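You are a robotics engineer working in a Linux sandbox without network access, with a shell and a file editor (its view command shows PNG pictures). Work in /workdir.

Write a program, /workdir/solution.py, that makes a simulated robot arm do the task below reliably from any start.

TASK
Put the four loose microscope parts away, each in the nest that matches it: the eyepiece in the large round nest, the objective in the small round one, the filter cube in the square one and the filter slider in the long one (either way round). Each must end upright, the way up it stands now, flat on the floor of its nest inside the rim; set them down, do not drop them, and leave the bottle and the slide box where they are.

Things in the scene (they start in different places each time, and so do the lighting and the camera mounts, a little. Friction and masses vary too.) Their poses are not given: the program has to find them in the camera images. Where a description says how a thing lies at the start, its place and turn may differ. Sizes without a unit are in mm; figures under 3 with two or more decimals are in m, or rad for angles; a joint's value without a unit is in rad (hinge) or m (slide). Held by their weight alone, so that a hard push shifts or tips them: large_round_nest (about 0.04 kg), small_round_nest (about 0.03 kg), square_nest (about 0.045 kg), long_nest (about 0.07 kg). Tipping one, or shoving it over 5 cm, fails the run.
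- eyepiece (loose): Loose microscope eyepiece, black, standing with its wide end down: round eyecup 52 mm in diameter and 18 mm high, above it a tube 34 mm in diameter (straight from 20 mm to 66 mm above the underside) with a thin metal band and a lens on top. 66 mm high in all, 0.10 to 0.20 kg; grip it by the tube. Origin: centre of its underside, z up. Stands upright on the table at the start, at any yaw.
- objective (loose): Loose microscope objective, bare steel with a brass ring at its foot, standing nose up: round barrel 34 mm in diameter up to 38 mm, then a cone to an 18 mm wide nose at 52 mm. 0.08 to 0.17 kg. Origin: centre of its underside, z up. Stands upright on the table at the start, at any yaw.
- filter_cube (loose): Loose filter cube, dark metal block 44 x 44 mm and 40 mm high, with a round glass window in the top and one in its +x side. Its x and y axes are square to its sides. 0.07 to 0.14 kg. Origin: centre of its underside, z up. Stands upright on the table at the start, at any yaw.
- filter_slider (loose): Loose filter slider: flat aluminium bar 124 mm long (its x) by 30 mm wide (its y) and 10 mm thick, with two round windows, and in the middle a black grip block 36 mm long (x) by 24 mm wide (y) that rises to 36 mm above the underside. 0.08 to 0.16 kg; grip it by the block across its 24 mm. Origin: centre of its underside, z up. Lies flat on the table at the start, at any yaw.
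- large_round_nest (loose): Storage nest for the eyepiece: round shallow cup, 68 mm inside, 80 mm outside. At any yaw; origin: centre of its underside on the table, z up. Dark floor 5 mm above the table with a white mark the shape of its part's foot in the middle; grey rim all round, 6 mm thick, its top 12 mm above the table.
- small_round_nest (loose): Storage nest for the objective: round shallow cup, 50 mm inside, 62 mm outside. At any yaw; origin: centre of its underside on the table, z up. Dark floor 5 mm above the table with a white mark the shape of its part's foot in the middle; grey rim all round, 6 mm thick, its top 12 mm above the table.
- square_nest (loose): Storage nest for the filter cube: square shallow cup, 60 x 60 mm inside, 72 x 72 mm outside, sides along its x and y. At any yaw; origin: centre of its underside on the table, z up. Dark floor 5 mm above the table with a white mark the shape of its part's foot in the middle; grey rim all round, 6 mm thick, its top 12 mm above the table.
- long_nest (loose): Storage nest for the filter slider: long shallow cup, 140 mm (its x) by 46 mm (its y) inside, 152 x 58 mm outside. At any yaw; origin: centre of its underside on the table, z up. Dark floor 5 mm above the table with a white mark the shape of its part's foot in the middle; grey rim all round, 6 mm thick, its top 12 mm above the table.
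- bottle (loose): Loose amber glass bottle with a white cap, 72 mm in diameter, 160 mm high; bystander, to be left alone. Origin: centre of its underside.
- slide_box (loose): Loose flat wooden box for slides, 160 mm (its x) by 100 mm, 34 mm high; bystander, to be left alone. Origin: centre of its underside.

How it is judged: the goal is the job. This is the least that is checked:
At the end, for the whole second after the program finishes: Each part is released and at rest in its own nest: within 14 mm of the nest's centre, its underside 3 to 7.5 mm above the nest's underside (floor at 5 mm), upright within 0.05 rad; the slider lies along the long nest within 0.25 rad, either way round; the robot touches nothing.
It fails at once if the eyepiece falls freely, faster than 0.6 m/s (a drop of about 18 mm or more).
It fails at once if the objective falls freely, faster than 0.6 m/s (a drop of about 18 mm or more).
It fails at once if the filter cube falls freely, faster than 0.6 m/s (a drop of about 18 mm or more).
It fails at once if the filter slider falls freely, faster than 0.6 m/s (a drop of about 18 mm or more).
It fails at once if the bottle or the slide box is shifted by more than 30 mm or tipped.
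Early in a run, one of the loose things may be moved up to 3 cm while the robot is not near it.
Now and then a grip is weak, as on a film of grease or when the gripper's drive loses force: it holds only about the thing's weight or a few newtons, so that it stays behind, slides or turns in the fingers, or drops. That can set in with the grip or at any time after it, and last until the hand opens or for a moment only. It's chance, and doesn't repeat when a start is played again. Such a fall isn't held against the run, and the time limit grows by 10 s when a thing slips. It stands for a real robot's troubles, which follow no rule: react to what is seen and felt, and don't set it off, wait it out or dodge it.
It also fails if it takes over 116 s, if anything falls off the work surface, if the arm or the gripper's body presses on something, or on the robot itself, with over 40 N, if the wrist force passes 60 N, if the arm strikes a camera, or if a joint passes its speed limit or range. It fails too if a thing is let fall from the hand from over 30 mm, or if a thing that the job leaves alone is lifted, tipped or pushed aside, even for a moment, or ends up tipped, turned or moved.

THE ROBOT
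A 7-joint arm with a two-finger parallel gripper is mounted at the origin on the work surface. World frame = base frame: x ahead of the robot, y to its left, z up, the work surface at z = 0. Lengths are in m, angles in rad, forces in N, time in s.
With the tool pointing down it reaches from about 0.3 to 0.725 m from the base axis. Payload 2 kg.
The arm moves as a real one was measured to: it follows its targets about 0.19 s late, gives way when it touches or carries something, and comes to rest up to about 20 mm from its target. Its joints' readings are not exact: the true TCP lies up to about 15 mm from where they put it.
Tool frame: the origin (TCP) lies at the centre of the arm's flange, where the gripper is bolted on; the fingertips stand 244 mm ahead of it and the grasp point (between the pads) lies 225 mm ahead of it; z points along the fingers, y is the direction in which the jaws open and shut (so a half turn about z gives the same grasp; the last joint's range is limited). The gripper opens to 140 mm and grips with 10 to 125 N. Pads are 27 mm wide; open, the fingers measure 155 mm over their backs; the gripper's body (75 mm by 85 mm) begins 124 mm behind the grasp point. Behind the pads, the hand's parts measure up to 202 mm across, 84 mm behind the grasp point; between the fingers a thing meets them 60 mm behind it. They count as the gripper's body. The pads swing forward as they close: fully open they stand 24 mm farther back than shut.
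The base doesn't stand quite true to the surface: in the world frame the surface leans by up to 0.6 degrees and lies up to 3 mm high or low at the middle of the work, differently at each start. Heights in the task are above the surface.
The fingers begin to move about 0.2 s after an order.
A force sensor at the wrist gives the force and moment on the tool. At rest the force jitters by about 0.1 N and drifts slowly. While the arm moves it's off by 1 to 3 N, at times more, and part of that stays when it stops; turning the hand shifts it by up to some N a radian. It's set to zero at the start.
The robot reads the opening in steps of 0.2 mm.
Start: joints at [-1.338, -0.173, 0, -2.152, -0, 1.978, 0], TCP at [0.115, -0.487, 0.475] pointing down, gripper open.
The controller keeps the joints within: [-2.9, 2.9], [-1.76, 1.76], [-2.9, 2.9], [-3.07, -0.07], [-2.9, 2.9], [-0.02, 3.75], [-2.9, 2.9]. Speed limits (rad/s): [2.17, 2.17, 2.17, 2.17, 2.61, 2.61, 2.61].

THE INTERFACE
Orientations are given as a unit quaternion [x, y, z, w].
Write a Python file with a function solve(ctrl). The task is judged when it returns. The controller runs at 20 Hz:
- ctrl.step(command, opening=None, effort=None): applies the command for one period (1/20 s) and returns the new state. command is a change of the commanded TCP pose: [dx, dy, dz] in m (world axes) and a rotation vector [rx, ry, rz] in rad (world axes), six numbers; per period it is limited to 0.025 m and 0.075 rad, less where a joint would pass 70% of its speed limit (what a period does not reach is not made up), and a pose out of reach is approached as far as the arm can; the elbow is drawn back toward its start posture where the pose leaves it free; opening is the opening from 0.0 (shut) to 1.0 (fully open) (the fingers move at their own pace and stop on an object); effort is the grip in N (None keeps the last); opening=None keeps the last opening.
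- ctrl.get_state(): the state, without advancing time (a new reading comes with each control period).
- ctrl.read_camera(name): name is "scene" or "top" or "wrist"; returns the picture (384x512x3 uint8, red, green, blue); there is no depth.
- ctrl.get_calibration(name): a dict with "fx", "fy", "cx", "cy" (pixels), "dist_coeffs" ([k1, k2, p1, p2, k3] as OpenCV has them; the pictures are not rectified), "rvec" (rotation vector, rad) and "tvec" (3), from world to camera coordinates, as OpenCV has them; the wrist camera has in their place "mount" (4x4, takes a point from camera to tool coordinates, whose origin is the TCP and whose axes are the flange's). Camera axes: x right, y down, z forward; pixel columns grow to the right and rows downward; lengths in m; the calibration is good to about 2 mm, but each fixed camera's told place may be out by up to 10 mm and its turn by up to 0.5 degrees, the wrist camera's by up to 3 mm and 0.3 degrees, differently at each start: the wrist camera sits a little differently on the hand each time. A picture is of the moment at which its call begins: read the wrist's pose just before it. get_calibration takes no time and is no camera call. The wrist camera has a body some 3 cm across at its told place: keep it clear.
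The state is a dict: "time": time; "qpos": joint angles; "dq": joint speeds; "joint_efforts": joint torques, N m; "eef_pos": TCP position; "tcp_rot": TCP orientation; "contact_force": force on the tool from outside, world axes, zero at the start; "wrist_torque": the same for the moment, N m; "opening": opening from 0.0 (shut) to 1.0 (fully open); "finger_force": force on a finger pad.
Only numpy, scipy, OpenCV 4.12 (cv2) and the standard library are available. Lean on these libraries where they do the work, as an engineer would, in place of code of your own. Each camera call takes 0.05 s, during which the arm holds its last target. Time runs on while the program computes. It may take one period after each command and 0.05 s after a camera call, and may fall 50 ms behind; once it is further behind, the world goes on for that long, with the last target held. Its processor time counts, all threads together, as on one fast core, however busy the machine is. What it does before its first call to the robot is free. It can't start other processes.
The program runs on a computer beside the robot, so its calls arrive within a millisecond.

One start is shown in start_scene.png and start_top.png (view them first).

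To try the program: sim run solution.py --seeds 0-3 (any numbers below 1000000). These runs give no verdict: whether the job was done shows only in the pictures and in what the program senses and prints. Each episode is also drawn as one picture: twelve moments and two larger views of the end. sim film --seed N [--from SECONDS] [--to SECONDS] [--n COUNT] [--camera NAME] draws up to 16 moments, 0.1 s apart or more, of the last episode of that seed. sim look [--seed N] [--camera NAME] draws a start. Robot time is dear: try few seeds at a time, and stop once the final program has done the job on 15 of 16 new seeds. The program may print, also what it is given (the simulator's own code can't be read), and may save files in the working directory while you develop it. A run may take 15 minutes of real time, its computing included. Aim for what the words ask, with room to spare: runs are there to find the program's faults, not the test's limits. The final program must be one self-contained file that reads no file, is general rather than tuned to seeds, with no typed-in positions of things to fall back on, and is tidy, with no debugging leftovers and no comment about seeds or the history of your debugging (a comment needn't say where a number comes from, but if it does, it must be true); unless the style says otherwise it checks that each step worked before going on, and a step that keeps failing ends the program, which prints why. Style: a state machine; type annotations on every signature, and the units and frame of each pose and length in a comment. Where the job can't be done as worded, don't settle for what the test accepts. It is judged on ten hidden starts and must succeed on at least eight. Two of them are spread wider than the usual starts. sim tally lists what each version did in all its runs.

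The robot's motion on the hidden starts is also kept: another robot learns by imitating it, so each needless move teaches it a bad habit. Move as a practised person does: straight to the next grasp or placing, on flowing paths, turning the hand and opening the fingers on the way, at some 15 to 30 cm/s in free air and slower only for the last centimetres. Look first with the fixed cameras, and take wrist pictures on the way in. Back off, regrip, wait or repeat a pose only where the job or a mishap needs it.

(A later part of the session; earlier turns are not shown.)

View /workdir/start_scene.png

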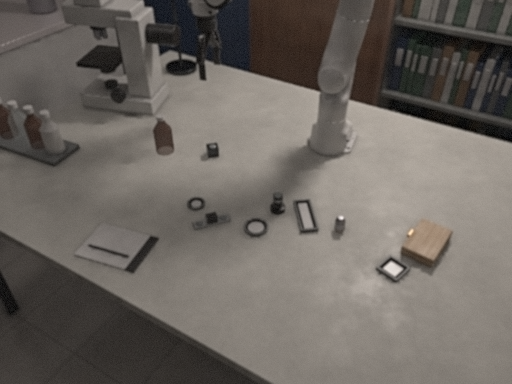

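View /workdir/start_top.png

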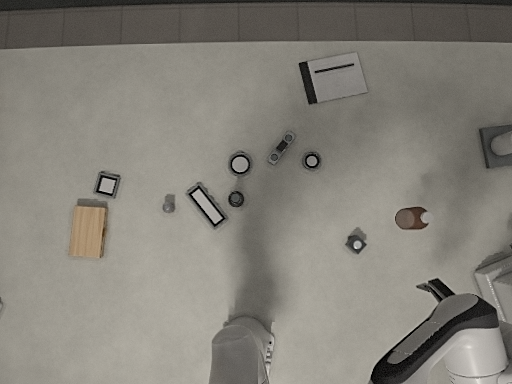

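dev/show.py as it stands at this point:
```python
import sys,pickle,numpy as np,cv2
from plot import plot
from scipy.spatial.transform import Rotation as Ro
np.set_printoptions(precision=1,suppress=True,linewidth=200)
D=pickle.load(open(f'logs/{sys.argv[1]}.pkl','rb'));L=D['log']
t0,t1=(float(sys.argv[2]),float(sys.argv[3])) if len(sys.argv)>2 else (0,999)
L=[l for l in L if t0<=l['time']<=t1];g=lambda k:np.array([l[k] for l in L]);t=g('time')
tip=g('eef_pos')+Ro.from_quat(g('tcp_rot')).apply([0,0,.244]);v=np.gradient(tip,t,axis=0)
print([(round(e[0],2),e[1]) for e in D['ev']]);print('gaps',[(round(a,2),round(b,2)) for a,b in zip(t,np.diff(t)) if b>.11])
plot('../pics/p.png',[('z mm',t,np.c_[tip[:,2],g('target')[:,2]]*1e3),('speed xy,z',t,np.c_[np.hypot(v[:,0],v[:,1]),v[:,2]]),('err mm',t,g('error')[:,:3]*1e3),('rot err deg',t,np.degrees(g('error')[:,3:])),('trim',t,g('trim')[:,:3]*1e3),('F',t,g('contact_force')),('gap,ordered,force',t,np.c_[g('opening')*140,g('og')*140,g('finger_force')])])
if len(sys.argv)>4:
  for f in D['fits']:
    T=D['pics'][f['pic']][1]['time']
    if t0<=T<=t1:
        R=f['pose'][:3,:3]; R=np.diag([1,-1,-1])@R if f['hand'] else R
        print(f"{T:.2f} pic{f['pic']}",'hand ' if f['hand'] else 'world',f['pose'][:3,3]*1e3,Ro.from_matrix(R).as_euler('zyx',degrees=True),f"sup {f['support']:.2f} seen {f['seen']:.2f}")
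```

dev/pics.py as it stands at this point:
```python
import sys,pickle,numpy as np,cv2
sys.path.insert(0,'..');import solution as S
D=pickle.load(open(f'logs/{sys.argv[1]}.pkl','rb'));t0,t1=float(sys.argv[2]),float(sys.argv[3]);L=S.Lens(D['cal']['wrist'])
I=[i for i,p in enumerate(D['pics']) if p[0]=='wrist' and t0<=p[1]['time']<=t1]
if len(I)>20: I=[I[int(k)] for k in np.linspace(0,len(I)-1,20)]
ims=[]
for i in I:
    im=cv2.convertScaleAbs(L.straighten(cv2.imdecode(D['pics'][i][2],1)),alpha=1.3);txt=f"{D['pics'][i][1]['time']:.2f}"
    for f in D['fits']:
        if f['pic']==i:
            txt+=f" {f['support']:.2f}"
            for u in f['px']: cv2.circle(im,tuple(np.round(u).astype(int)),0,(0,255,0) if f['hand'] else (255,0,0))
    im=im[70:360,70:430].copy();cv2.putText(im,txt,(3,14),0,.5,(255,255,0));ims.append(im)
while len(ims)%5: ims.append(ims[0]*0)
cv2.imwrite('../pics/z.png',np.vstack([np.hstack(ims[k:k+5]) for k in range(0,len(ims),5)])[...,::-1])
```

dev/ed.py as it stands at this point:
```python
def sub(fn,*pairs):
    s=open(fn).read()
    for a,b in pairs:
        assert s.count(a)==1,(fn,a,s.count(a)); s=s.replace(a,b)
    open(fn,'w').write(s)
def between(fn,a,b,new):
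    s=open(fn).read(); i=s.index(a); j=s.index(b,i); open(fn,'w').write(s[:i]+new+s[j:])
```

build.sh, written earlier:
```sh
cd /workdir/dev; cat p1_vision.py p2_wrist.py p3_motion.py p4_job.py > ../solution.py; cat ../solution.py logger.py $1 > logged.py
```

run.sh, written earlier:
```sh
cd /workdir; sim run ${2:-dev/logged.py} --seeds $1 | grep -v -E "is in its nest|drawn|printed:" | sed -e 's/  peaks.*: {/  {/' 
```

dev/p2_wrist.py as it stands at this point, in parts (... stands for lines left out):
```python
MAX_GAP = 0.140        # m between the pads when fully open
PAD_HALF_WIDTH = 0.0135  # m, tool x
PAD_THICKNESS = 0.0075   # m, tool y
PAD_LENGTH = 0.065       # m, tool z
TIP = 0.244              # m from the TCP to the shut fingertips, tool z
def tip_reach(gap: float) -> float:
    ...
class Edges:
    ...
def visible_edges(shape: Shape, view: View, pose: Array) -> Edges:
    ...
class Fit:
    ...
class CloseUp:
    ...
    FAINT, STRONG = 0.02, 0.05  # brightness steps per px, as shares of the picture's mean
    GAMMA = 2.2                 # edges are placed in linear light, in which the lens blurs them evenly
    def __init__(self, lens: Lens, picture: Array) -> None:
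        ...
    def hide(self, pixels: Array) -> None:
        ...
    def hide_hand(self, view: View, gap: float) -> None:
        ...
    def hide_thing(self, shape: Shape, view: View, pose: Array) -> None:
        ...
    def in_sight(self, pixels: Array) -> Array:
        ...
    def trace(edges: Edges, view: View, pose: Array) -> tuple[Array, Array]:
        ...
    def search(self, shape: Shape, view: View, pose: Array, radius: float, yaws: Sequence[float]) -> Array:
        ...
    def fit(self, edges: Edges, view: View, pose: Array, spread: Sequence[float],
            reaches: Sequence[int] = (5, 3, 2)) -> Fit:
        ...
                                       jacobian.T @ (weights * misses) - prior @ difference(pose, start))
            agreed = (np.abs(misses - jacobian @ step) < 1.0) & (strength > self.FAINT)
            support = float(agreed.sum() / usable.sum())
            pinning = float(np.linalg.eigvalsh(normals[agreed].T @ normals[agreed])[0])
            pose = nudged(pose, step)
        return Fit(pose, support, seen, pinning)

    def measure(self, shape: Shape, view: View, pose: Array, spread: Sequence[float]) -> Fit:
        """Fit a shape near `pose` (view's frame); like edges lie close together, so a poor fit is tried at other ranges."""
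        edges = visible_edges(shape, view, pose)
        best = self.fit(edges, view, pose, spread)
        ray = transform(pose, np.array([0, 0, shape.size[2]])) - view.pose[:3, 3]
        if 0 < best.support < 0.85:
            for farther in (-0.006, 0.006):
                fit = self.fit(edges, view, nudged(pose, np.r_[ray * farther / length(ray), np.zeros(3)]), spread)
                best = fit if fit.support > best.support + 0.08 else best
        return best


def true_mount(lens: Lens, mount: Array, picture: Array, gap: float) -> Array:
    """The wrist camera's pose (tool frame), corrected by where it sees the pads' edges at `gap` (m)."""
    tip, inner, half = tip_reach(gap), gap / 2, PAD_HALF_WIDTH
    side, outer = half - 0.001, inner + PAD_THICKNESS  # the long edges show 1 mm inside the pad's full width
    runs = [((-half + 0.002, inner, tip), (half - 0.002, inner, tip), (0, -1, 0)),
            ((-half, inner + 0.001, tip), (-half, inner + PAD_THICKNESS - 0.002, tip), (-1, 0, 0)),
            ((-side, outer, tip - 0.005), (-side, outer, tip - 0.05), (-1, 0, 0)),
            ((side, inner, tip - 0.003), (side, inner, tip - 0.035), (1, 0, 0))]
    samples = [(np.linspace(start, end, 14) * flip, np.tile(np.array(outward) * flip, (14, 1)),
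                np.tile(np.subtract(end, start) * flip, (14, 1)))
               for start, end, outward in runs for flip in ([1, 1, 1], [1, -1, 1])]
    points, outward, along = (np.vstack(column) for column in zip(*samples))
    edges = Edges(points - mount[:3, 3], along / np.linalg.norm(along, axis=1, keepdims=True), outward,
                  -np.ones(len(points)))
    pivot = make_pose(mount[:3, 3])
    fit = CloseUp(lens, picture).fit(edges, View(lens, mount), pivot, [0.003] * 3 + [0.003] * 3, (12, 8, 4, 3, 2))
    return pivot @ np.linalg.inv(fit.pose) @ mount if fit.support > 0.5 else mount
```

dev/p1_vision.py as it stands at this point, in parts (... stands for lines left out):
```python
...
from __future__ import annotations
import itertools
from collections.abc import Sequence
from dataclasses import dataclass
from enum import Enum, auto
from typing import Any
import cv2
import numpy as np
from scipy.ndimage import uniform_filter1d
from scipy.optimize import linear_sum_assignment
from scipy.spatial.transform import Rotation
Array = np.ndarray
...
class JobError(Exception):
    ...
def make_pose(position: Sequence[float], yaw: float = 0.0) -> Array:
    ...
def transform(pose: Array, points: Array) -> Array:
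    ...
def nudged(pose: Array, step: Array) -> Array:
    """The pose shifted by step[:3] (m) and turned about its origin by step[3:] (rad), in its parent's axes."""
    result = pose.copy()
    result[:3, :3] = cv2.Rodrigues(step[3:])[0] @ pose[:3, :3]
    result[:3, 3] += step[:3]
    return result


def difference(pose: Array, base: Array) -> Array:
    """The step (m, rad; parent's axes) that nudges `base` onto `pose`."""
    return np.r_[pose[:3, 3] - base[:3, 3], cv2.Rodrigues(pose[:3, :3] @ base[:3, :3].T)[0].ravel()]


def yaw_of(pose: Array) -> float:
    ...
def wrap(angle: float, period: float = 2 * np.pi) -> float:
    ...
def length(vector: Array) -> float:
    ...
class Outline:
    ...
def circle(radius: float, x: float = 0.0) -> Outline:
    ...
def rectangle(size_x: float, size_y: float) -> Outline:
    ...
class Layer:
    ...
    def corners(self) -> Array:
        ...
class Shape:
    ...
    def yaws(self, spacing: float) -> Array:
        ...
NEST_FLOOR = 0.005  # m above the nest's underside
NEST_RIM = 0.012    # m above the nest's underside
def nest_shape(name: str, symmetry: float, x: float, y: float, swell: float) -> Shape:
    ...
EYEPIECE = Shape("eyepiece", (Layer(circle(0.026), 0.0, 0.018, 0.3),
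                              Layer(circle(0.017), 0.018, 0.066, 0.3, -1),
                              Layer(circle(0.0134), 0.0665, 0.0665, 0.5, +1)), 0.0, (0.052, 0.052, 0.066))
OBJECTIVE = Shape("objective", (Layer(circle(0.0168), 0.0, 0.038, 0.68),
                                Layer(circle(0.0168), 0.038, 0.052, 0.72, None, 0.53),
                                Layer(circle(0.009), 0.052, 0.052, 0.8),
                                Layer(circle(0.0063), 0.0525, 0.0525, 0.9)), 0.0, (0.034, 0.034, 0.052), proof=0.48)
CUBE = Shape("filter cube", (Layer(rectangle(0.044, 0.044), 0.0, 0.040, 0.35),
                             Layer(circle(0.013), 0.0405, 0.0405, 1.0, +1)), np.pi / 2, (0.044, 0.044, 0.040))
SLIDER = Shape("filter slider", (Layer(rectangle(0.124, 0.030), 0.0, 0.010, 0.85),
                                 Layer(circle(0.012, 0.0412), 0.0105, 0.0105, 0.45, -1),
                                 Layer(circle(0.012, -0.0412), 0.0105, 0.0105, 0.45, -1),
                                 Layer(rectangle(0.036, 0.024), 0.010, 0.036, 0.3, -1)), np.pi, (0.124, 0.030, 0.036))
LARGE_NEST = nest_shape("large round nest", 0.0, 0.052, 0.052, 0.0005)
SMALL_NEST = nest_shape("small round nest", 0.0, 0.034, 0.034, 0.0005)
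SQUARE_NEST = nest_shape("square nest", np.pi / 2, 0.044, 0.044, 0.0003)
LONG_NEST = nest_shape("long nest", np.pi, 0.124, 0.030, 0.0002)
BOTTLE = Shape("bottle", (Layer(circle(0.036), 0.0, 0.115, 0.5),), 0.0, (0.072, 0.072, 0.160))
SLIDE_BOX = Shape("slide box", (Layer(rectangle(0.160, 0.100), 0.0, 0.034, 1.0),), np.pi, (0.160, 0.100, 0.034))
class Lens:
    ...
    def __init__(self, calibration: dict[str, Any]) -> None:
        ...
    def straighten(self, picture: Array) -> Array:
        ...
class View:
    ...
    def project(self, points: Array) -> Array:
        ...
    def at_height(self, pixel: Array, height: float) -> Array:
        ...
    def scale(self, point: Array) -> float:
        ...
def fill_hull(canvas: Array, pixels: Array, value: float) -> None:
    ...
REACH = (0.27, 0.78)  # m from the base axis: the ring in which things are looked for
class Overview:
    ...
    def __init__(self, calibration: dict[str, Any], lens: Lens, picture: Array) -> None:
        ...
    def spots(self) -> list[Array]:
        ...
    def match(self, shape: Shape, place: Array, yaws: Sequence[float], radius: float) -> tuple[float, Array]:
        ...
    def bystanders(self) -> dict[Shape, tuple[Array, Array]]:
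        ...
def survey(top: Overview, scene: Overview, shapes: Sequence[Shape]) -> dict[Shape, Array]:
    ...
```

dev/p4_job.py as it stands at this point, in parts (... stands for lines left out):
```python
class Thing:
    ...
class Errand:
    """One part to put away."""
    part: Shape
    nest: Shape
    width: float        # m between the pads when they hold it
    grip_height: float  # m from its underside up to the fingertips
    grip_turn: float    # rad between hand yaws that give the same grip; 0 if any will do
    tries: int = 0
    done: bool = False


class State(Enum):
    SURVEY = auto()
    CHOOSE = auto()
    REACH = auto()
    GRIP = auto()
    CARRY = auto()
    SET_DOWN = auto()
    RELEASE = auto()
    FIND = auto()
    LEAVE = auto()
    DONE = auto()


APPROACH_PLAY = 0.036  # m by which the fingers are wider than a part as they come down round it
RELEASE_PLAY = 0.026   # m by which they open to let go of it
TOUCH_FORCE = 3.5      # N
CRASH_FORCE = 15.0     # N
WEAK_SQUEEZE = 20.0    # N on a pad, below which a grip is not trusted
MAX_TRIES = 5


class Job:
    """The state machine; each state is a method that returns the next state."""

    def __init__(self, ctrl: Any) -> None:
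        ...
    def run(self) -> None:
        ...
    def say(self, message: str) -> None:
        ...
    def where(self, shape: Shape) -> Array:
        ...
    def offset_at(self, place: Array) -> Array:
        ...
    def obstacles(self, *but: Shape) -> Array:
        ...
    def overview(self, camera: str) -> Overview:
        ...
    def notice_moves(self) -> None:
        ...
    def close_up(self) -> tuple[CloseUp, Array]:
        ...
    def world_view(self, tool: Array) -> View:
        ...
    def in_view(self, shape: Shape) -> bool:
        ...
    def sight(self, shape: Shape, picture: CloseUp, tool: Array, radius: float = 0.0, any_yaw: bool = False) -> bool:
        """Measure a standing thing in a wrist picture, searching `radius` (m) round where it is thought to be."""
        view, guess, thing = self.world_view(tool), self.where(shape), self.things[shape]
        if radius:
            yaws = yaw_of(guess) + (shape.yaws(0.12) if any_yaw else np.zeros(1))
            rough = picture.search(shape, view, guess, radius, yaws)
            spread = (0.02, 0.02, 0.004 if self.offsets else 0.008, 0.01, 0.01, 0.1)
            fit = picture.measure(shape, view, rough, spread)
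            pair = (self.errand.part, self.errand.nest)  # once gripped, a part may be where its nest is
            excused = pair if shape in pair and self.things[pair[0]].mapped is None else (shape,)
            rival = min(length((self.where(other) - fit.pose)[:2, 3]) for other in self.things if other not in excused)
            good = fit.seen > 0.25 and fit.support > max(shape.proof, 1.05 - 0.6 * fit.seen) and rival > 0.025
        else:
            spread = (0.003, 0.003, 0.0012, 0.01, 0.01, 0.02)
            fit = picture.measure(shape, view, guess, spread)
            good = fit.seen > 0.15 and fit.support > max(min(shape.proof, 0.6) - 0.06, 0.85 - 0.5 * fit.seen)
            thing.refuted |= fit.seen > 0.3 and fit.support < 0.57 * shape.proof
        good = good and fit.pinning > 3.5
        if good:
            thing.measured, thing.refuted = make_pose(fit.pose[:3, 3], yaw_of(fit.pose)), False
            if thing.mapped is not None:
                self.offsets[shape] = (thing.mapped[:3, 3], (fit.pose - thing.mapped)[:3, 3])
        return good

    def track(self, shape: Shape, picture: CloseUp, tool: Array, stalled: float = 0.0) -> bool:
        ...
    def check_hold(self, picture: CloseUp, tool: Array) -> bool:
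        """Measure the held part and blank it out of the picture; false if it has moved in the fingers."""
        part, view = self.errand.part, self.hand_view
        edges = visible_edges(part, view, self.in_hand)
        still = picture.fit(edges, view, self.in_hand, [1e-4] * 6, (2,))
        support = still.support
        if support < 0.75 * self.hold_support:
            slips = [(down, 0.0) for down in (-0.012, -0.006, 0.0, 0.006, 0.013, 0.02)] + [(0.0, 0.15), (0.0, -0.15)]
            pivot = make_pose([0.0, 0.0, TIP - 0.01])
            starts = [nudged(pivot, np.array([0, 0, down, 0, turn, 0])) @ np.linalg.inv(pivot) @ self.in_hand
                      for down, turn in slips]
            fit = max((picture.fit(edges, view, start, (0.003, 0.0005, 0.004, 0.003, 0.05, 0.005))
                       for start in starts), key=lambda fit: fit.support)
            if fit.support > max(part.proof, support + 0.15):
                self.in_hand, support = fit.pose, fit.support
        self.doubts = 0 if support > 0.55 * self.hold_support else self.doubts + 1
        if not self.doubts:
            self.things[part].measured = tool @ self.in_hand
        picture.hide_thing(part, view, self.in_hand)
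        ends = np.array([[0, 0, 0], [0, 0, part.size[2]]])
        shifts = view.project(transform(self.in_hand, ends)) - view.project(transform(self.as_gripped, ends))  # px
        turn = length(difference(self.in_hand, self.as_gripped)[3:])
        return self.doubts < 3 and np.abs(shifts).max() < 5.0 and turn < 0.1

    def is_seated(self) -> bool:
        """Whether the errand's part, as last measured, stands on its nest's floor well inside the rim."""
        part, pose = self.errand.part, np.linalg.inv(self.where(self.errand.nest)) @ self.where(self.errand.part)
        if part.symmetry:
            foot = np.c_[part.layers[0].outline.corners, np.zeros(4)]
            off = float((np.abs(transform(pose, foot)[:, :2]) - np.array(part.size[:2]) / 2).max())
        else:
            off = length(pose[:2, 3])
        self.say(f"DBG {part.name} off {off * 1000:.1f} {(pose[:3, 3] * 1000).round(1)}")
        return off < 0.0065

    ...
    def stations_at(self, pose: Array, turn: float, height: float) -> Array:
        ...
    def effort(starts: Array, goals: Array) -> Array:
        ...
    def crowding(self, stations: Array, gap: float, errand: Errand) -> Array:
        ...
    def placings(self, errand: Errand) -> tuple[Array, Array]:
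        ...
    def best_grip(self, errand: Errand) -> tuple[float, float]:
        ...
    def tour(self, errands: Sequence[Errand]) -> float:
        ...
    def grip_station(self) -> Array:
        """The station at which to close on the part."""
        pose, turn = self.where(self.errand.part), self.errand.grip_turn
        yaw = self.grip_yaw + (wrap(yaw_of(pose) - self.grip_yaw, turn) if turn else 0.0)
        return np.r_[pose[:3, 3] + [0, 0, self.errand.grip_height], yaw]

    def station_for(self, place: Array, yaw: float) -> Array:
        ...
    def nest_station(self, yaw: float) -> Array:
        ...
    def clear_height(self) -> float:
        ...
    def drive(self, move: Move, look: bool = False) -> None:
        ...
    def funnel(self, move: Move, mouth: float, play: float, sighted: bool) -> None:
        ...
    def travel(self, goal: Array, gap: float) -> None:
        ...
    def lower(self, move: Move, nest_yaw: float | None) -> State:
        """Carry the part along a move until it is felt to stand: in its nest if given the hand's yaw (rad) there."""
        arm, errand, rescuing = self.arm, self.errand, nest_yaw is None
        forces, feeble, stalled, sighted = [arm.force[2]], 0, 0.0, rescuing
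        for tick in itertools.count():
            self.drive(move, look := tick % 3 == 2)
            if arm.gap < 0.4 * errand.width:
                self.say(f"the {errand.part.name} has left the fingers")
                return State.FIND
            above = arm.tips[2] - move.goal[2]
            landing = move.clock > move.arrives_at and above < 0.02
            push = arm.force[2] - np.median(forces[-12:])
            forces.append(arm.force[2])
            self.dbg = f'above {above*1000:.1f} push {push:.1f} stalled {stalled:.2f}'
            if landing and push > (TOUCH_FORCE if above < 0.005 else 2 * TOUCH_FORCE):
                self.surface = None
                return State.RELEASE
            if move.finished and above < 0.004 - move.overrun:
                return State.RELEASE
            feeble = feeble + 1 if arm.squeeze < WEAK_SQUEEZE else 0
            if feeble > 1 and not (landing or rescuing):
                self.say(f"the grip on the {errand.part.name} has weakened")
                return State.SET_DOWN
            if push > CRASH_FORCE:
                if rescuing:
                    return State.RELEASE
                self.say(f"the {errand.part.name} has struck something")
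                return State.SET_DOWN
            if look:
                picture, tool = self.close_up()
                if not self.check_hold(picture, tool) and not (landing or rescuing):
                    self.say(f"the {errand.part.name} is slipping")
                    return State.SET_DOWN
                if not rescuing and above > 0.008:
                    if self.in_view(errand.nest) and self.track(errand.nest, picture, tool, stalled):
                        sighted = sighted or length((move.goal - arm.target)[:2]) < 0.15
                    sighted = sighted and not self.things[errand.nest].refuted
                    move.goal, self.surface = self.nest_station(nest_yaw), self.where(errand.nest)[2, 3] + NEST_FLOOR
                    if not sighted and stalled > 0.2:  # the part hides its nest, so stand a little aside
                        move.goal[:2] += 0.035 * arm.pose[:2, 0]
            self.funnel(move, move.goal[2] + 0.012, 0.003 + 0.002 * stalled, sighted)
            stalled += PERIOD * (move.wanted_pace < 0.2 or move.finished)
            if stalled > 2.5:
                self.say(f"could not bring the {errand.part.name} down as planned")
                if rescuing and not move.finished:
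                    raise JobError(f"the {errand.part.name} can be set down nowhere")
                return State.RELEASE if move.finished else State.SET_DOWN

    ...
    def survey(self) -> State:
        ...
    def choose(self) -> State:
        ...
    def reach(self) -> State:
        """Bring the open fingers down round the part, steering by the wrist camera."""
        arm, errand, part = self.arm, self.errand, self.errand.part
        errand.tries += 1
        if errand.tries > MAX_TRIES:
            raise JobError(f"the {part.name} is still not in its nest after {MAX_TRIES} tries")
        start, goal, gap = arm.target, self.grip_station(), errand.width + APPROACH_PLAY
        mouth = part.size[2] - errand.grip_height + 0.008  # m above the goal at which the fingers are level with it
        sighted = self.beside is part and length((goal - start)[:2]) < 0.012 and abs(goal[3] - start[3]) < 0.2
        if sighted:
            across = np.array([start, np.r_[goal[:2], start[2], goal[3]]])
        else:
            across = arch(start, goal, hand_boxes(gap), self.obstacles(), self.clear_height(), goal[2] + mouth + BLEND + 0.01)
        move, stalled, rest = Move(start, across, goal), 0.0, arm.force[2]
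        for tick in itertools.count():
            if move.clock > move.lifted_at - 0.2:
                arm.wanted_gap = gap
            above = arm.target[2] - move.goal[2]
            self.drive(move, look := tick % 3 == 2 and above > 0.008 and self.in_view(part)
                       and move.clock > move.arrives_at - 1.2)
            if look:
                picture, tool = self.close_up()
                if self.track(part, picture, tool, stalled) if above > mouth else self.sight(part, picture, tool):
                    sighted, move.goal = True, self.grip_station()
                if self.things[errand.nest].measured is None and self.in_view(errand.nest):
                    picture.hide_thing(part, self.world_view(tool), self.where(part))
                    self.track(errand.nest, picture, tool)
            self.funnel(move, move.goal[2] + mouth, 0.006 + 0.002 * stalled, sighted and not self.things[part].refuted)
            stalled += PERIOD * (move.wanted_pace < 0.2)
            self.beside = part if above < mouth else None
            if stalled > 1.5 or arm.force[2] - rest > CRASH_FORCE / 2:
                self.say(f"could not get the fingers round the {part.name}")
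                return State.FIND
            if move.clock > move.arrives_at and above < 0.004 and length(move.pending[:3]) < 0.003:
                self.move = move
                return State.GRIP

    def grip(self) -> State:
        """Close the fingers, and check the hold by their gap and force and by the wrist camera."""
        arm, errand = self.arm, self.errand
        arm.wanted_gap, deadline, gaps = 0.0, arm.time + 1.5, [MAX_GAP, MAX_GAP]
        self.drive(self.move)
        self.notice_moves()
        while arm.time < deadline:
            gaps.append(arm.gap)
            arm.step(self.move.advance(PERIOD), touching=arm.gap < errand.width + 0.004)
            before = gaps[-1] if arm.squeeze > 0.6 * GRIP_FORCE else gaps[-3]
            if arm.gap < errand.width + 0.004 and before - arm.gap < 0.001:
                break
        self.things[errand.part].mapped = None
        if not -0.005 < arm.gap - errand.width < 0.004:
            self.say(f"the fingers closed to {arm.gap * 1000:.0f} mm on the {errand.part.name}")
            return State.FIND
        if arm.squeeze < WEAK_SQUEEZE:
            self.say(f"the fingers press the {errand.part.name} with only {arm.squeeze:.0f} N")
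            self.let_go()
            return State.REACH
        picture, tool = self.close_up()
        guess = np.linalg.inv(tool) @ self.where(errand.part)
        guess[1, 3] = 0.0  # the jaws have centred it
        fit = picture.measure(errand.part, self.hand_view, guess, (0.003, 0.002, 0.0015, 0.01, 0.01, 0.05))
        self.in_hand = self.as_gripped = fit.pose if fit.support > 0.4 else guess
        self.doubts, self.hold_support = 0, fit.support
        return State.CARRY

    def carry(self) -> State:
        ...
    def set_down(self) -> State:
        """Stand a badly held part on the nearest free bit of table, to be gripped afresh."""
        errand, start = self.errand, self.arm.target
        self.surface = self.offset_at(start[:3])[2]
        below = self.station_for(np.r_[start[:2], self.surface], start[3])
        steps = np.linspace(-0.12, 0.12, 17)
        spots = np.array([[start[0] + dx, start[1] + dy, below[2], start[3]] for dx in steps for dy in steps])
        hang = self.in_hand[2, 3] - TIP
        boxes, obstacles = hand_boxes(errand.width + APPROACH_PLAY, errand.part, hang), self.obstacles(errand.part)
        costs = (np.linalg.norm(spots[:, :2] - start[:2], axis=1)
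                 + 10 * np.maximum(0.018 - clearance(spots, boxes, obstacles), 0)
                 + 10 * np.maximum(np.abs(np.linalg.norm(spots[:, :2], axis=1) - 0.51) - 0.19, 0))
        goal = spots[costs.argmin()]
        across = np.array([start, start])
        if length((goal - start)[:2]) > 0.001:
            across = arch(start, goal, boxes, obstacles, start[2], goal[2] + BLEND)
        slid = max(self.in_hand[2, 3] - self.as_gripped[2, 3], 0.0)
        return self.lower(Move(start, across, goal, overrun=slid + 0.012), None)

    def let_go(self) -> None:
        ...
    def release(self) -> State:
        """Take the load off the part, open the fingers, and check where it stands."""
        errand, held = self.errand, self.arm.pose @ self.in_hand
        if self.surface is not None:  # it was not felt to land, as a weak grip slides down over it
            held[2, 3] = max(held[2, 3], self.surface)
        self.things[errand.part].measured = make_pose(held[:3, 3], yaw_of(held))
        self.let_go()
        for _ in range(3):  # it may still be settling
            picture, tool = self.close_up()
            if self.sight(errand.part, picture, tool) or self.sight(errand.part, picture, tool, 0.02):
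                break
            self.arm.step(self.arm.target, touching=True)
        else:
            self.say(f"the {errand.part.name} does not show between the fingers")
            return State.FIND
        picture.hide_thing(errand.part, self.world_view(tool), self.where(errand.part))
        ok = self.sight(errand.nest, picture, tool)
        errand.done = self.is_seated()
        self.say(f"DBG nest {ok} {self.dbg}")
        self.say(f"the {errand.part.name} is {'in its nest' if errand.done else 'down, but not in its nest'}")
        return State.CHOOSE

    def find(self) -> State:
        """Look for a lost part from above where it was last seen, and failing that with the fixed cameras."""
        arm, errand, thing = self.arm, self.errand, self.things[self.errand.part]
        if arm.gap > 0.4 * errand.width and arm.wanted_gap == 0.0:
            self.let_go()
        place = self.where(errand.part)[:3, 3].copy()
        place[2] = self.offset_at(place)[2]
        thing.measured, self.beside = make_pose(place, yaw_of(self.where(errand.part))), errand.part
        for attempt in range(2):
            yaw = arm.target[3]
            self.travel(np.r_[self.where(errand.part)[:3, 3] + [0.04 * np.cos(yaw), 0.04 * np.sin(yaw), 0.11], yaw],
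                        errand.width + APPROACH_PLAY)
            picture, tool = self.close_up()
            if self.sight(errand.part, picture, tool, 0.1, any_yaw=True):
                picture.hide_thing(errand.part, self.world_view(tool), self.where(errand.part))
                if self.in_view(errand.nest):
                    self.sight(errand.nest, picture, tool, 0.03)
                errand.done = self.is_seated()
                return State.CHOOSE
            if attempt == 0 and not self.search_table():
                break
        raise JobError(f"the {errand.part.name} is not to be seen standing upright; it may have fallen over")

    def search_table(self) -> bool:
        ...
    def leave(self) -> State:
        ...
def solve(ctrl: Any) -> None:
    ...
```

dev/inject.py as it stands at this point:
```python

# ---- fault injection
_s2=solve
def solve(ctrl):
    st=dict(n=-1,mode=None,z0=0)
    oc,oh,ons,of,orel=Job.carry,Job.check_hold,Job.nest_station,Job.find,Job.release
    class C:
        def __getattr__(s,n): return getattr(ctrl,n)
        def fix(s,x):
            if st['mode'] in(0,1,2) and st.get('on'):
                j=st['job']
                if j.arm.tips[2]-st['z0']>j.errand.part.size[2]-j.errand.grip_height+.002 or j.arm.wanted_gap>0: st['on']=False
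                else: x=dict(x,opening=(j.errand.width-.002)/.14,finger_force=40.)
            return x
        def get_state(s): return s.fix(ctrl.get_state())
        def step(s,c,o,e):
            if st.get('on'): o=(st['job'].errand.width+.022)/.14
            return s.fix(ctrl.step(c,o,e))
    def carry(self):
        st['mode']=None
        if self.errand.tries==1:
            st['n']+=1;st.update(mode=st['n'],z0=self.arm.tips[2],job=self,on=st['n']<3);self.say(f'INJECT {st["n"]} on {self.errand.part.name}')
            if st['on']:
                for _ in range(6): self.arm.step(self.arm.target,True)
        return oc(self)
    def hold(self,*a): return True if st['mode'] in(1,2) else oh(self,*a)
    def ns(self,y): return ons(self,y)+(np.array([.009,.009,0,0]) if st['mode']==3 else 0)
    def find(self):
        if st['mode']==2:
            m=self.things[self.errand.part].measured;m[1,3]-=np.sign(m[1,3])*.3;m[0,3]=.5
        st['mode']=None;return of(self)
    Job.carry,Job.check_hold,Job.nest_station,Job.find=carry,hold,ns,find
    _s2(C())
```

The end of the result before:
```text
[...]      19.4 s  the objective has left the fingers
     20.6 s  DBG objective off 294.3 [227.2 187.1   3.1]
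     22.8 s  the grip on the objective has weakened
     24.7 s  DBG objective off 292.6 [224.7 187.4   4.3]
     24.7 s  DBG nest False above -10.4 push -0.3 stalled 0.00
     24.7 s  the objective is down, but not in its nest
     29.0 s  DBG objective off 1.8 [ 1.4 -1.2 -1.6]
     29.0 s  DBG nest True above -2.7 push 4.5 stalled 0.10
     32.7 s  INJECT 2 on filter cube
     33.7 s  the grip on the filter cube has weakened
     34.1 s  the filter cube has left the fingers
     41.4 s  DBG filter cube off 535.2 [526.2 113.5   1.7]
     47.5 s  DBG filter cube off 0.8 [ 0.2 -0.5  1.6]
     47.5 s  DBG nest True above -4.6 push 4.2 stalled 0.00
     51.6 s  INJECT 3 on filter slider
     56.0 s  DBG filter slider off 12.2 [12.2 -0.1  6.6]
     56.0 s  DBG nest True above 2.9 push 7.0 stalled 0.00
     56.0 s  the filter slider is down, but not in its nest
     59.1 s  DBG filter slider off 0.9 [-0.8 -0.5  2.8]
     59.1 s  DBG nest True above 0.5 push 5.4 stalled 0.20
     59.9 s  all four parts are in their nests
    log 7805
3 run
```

```bash
cd /workdir/dev; python3 show.py e19f 40 44 f | grep world; python3 pics.py e19f 40.8 44
```

View /workdir/pics/z.png

```bash
cd /workdir; ls -t pics | head -8; cp pics/$(ls -t pics | grep "_18.png" | head -1) pics/a.png
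```

View /workdir/pics/a.png

```text
40.48 pic124 world [494.2 127.1   5.9] [ 0.1 -0.6 -0.1] sup 0.85 seen 1.00
40.68 pic125 world [494.  125.9   5.6] [ 0.1 -0.3 -0.1] sup 0.95 seen 1.00
40.88 pic126 world [494.6 125.9   5.2] [ 0.1 -0.1  0.1] sup 0.92 seen 1.00
41.08 pic127 world [495.4 126.9   5.4] [ 0.1 -0.2  0. ] sup 0.96 seen 0.76
41.28 pic128 world [495.6 127.5   5.5] [ 0.1 -0.2  0.1] sup 0.99 seen 0.69
41.48 pic129 world [495.5 127.9   5.8] [ 0.1 -0.2  0.1] sup 0.97 seen 0.69
42.38 pic132 world [503.9 136.3  15.3] [ 0.   0.2 -0.7] sup 0.24 seen 0.99
42.38 pic132 world [502.6 136.1  20.9] [ 0.  -0.1 -0.3] sup 0.27 seen 0.96
42.38 pic132 world [507.2 137.6   9.6] [ 0.  -0.4 -0.6] sup 0.19 seen 1.00
42.38 pic132 world [493.8 129.4  18. ] [ 0.1 -0.3 -0.1] sup 0.56 seen 0.93
42.38 pic132 world [491.7 128.6  20.7] [ 0.4  0.5 -0.4] sup 0.48 seen 0.92
42.38 pic132 world [494.4 129.6  16.9] [ 0.1 -0.4  0. ] sup 0.61 seen 0.94
42.38 pic132 world [495.4 128.7   6.2] [ 0.1  0.  -0. ] sup 0.97 seen 0.33
```

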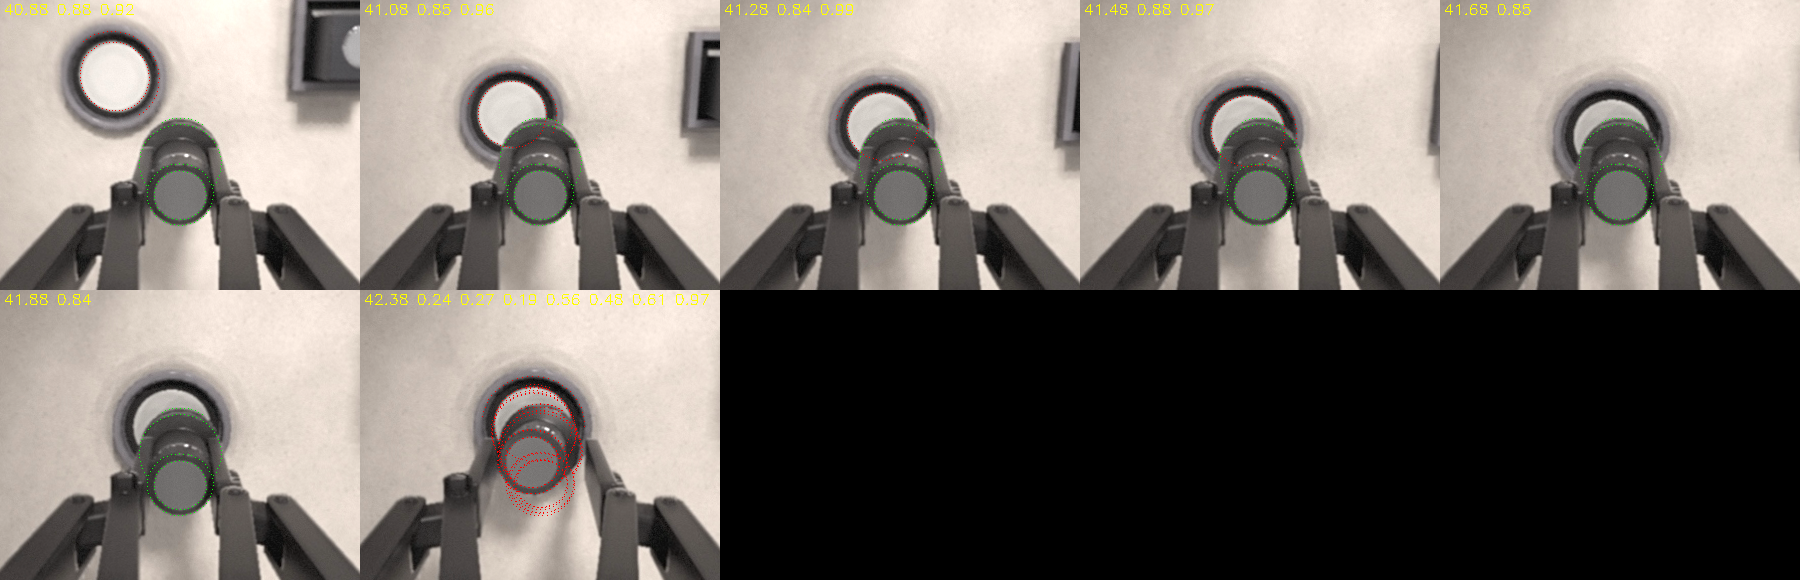

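```text
z.png
p.png
film_34_19.png
film_34_18.png
film_34_17.png
a.png
film_31_16.png
film_31_15.png
```

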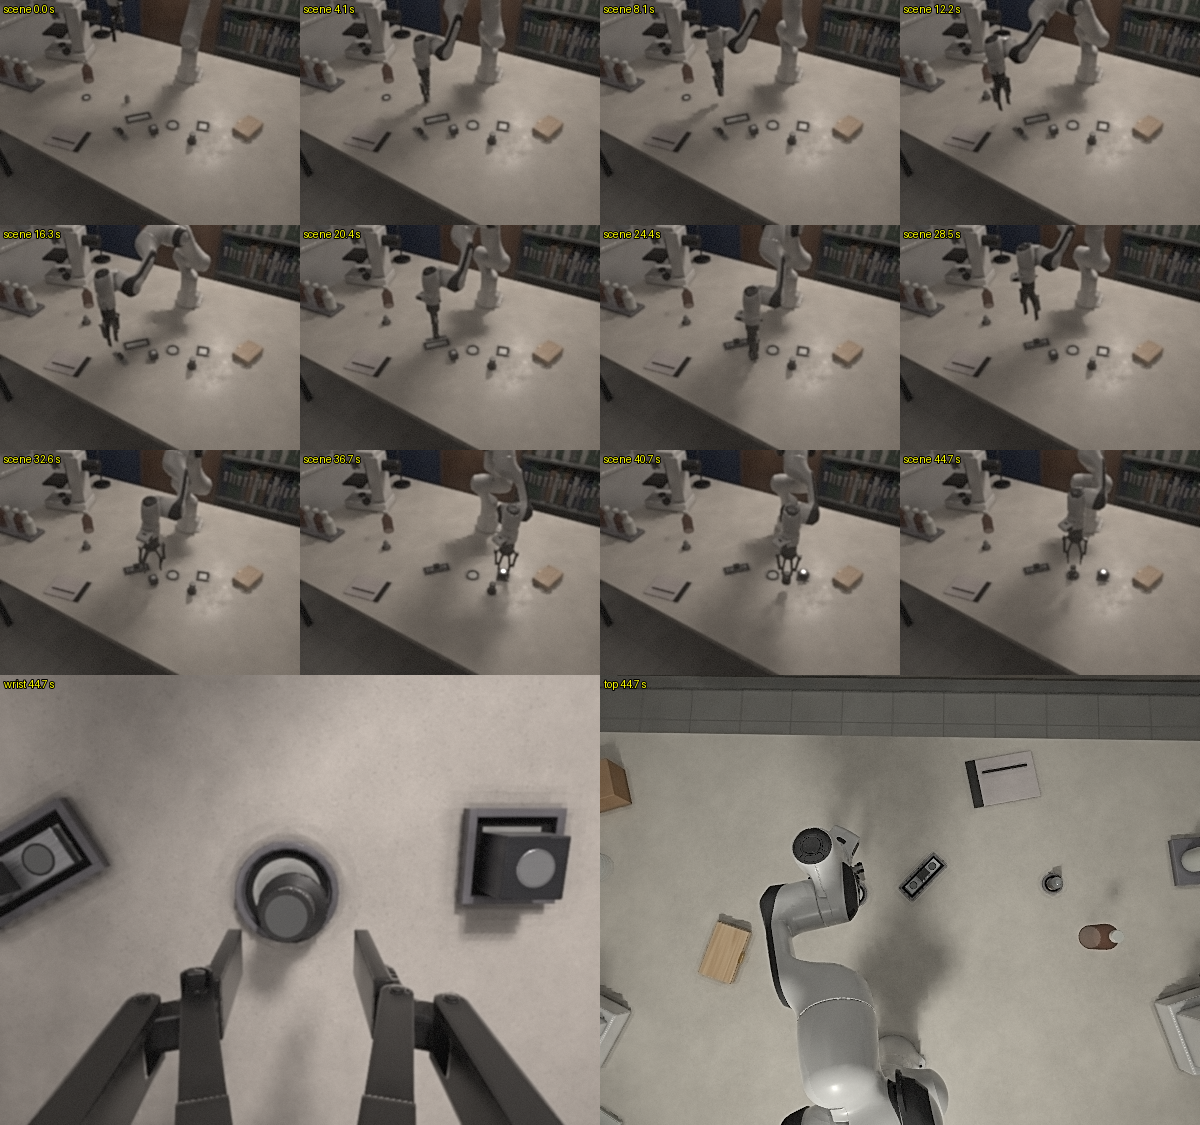

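```bash
cd /workdir/dev; python3 - <<'E'
from ed import *
between('p2_wrist.py',"    def measure(","\n\ndef true_mount(",'''    def measure(self, shape: Shape, view: View, pose: Array, spread: Sequence[float], may_lean: bool = False) -> Fit:
        """Fit a shape near `pose` (view's frame), which is about upright there and may be off by `spread` (see `fit`).

        Like edges lie close together, so a poor fit is tried again nearer and farther, and tilted if it `may_lean`.
        """
        edges = visible_edges(shape, view, pose)
        best = self.fit(edges, view, pose, spread)
        if not 0 < best.support < 0.85:
            return best
        top = transform(pose, np.array([0, 0, shape.size[2]]))
        ray = (top - view.pose[:3, 3]) / length(top - view.pose[:3, 3])
        for farther in (-0.006, 0.006):
            fit = self.fit(edges, view, nudged(pose, np.r_[farther * ray, np.zeros(3)]), spread)
            best = fit if fit.support > best.support + 0.08 else best
        if may_lean:
            tilted = [turned_about(pose, top, 0.16 * np.array([np.cos(bearing), np.sin(bearing), 0.0]))
                      for bearing in np.arange(8) * np.pi / 4]
            loose = (0.01, 0.01, 0.005, 0.05, 0.05, spread[5])
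            fit = max((self.fit(visible_edges(shape, view, start), view, start, loose) for start in tilted),
                      key=lambda fit: fit.support)
            best = fit if fit.support > best.support + 0.15 else best
        return best
''')
sub('p1_vision.py',("def difference(",'''def turned_about(pose: Array, pivot: Array, turn: Array) -> Array:
    """The pose turned by a rotation vector (rad) about a point (m), both in its parent frame."""
    return nudged(make_pose(pivot), np.r_[np.zeros(3), turn]) @ make_pose(-pivot) @ pose


def difference('''),("def wrap(",'''def lean_of(pose: Array) -> float:
    """Angle (rad) between the pose's z axis and its parent frame's."""
    return float(np.arccos(np.clip(pose[2, 2], -1.0, 1.0)))


def wrap('''))
between('p4_job.py',"            pivot = make_pose(","            fit = max((picture.fit",'''            pads = np.array([0.0, 0.0, TIP - 0.01])  # m, tool frame
            starts = [make_pose([0.0, 0.0, down]) @ turned_about(self.in_hand, pads, np.array([0.0, turn, 0.0]))
                      for down, turn in slips]
''')
sub('p4_job.py',("picture.measure(shape, view, rough, spread)","picture.measure(shape, view, rough, spread, may_lean=thing.mapped is None)"),
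("            thing.measured, thing.refuted = make_pose(fit.pose[:3, 3], yaw_of(fit.pose)), False\n","            thing.measured = fit.pose if lean_of(fit.pose) > MAX_LEAN else make_pose(fit.pose[:3, 3], yaw_of(fit.pose))\n            thing.refuted = False\n"),
("        return off < 0.0065","        return off < 0.0065 and lean_of(pose) < MAX_LEAN"),
("MAX_TRIES = 5","MAX_LEAN = 0.07        # rad; a part that measures less is standing flat\nMAX_TRIES = 5"),
("        return np.r_[pose[:3, 3] + [0, 0, self.errand.grip_height], yaw]","        middle = transform(pose, np.array([0, 0, self.errand.grip_height + 0.01]))  # of the stretch the pads hold\n        return np.r_[middle - [0, 0, 0.01], yaw]"),
("""        guess[1, 3] = 0.0  # the jaws have centred it
""","""        guess = turned_about(guess, np.array([0.0, 0.0, TIP]), np.array([-np.arcsin(guess[1, 2]), 0.0, 0.0]))
        guess[1, 3] = 0.0  # the jaws have straightened and centred it
"""),
("picture.measure(errand.part, self.hand_view, guess, (0.003, 0.002, 0.0015, 0.01, 0.01, 0.05))","picture.measure(errand.part, self.hand_view, guess, (0.003, 0.002, 0.0015, 0.01, 0.01, 0.05),\n                              may_lean=errand.tries > 1)"),
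("        self.things[errand.part].mapped = None\n","        self.things[errand.part].mapped, errand.aimed = None, False\n"),
("    done: bool = False\n","    aimed: bool = False  # it was inside its nest's rim when the fingers last let go of it\n    done: bool = False\n"),
("yaw_of(held))\n        self.let_go()","yaw_of(held))\n        errand.aimed = self.is_seated()\n        self.let_go()"),
("        errand.done = self.is_seated()\n        self.say(f\"DBG","        errand.done = errand.aimed and self.is_seated()\n        self.say(f\"DBG"),
("                errand.done = self.is_seated()\n                return","                errand.done = errand.aimed and self.is_seated()\n                return"),
("and above < 0.004 and length(move.pending","and abs(above) < 0.004 and length(move.pending"),
("slid + 0.012","slid + 0.007"),
("stalled += PERIOD * (move.wanted_pace < 0.2)\n","stalled += PERIOD * (move.wanted_pace < 0.2 or move.finished)\n"))
E
python3 - <<'E'
import numpy as np
from scipy.spatial.transform import Rotation as R
g=R.from_euler('x',np.pi+.1).as_matrix();print((R.from_rotvec([-np.arcsin(g[1,2]),0,0]).as_matrix()@g)[:,2])
E
sed -i 's/if self.errand.tries==1:/if self.errand.tries==1:/; s/st\[.n.\]+=1;st.update(mode=st\[.n.\],/st["n"]+=1;st.update(mode=MODE(st["n"]),/; s/on=st\[.n.\]<3)/on=MODE(st["n"])<3)/' inject.py; echo 'MODE=lambda n:3' >> inject.py; sh build.sh inject.py; sh run.sh 18,20
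```

```text
[ 0.0000000e+00  6.2709342e-18 -1.0000000e+00]
seed 18: ran (49.92 s, 0.57 s of it while the program computed)
  {'wrist_N': 11.73, 'joint_speed': 0.5}
      4.1 s  INJECT 0 on objective
      6.6 s  DBG objective off 13.5 [ 7.7 11.1  6. ]
      7.0 s  DBG nest True above 1.0 push 10.6 stalled 0.05
      7.0 s  the objective is down, but not in its nest
      7.4 s  the long nest has been moved
      9.2 s  the objective is slipping
     11.6 s  DBG objective off 65.7 [-57.8 -31.2 -10.1]
     12.1 s  DBG nest True above -8.8 push 5.7 stalled 0.05
     12.1 s  the objective is down, but not in its nest
     16.9 s  DBG objective off 1.8 [ 1.5 -1.   3. ]
     17.3 s  DBG objective off 0.7 [0.7 0.  4.3]
     17.3 s  DBG nest True above -2.0 push 3.7 stalled 0.10
     20.9 s  INJECT 1 on filter slider
     23.6 s  DBG filter slider off 15.0 [ -2.8 -14.4  13.1]
     24.0 s  DBG nest True above 8.1 push 10.2 stalled 0.00
     24.0 s  the filter slider is down, but not in its nest
     26.6 s  DBG filter slider off 0.4 [-0.  -0.3  8.4]
     27.1 s  DBG filter slider off 2.5 [-1.1  2.3  5.8]
     27.1 s  DBG nest True above 3.4 push 8.7 stalled 0.15
     29.6 s  INJECT 2 on filter cube
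     32.1 s  DBG filter cube off 14.7 [14.7  6.9 10.6]
     32.6 s  DBG nest True above 5.6 push 11.0 stalled 0.00
     32.6 s  the filter cube is down, but not in its nest
     33.8 s  the grip on the filter cube has weakened
     35.3 s  DBG filter cube off 80.7 [80.  65.9  7.6]
     35.8 s  DBG nest True above 6.9 push 7.4 stalled 0.05
     35.8 s  the filter cube is down, but not in its nest
     38.7 s  DBG filter cube off 1.6 [0.8 1.4 2.9]
     39.1 s  DBG filter cube off 1.3 [-1.   1.2  6.2]
     39.1 s  DBG nest True above -2.1 push 4.8 stalled 0.05
     41.9 s  INJECT 3 on eyepiece
     44.0 s  DBG eyepiece off 13.6 [10.4  8.8  8.7]
     44.4 s  DBG nest True above 3.7 push 3.9 stalled 0.00
     44.4 s  the eyepiece is down, but not in its nest
     47.1 s  DBG eyepiece off 1.9 [1.4 1.2 5.1]
     47.6 s  DBG eyepiece off 1.0 [0.9 0.5 2.6]
     47.6 s  DBG nest True above 0.1 push 9.5 stalled 0.20
     48.5 s  all four parts are in their nests
    log e19f
seed 20: ran (43.92 s, 0.52 s of it while the program computed)
  {'wrist_N': 11.01, 'joint_speed': 0.5}
      3.7 s  INJECT 0 on objective
      5.9 s  DBG objective off 11.6 [7.8 8.6 8.4]
      6.4 s  DBG nest True above 3.4 push 6.7 stalled 0.00
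      6.4 s  the objective is down, but not in its nest
      9.1 s  DBG objective off 1.0 [ 0.9 -0.4  7.7]
      9.5 s  DBG objective off 2.6 [ 0.7 -2.5  2.5]
      9.5 s  DBG nest True above 2.7 push 6.5 stalled 0.00
     12.7 s  INJECT 1 on eyepiece
     14.6 s  DBG eyepiece off 13.8 [10.6  8.8 11.3]
     15.1 s  DBG nest True above 6.3 push 7.0 stalled 0.00
     15.1 s  the eyepiece is down, but not in its nest
     16.4 s  the grip on the eyepiece has weakened
     17.1 s  the eyepiece has left the fingers
     22.3 s  DBG eyepiece off 1.3 [1.2 0.6 3.5]
     22.7 s  DBG eyepiece off 0.5 [ 0.5 -0.1  3.4]
     22.7 s  DBG nest True above -1.5 push 7.2 stalled 0.00
     25.9 s  INJECT 2 on filter slider
     28.9 s  DBG filter slider off 13.4 [ -1.8 -13.2  11.3]
     29.4 s  DBG nest True above 6.3 push 28.2 stalled 0.00
     29.4 s  the filter slider is down, but not in its nest
     32.1 s  DBG filter slider off 0.7 [ 0.6 -0.1  7.6]
     32.6 s  DBG filter slider off 2.2 [0.5 1.2 4.5]
     32.6 s  DBG nest True above 2.6 push 15.1 stalled 0.30
     35.3 s  INJECT 3 on filter cube
     37.8 s  DBG filter cube off 13.9 [13.9  6.7 12. ]
     38.2 s  DBG nest False above 7.0 push 10.7 stalled 0.00
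     38.2 s  the filter cube is down, but not in its nest
     41.3 s  DBG filter cube off 1.3 [ 0.3 -1.1  3.8]
     41.7 s  DBG filter cube off 4.3 [4.  0.3 4.2]
     41.7 s  DBG nest True above -1.2 push 4.2 stalled 0.20
     42.5 s  all four parts are in their nests
    log 1e85
2 run
```

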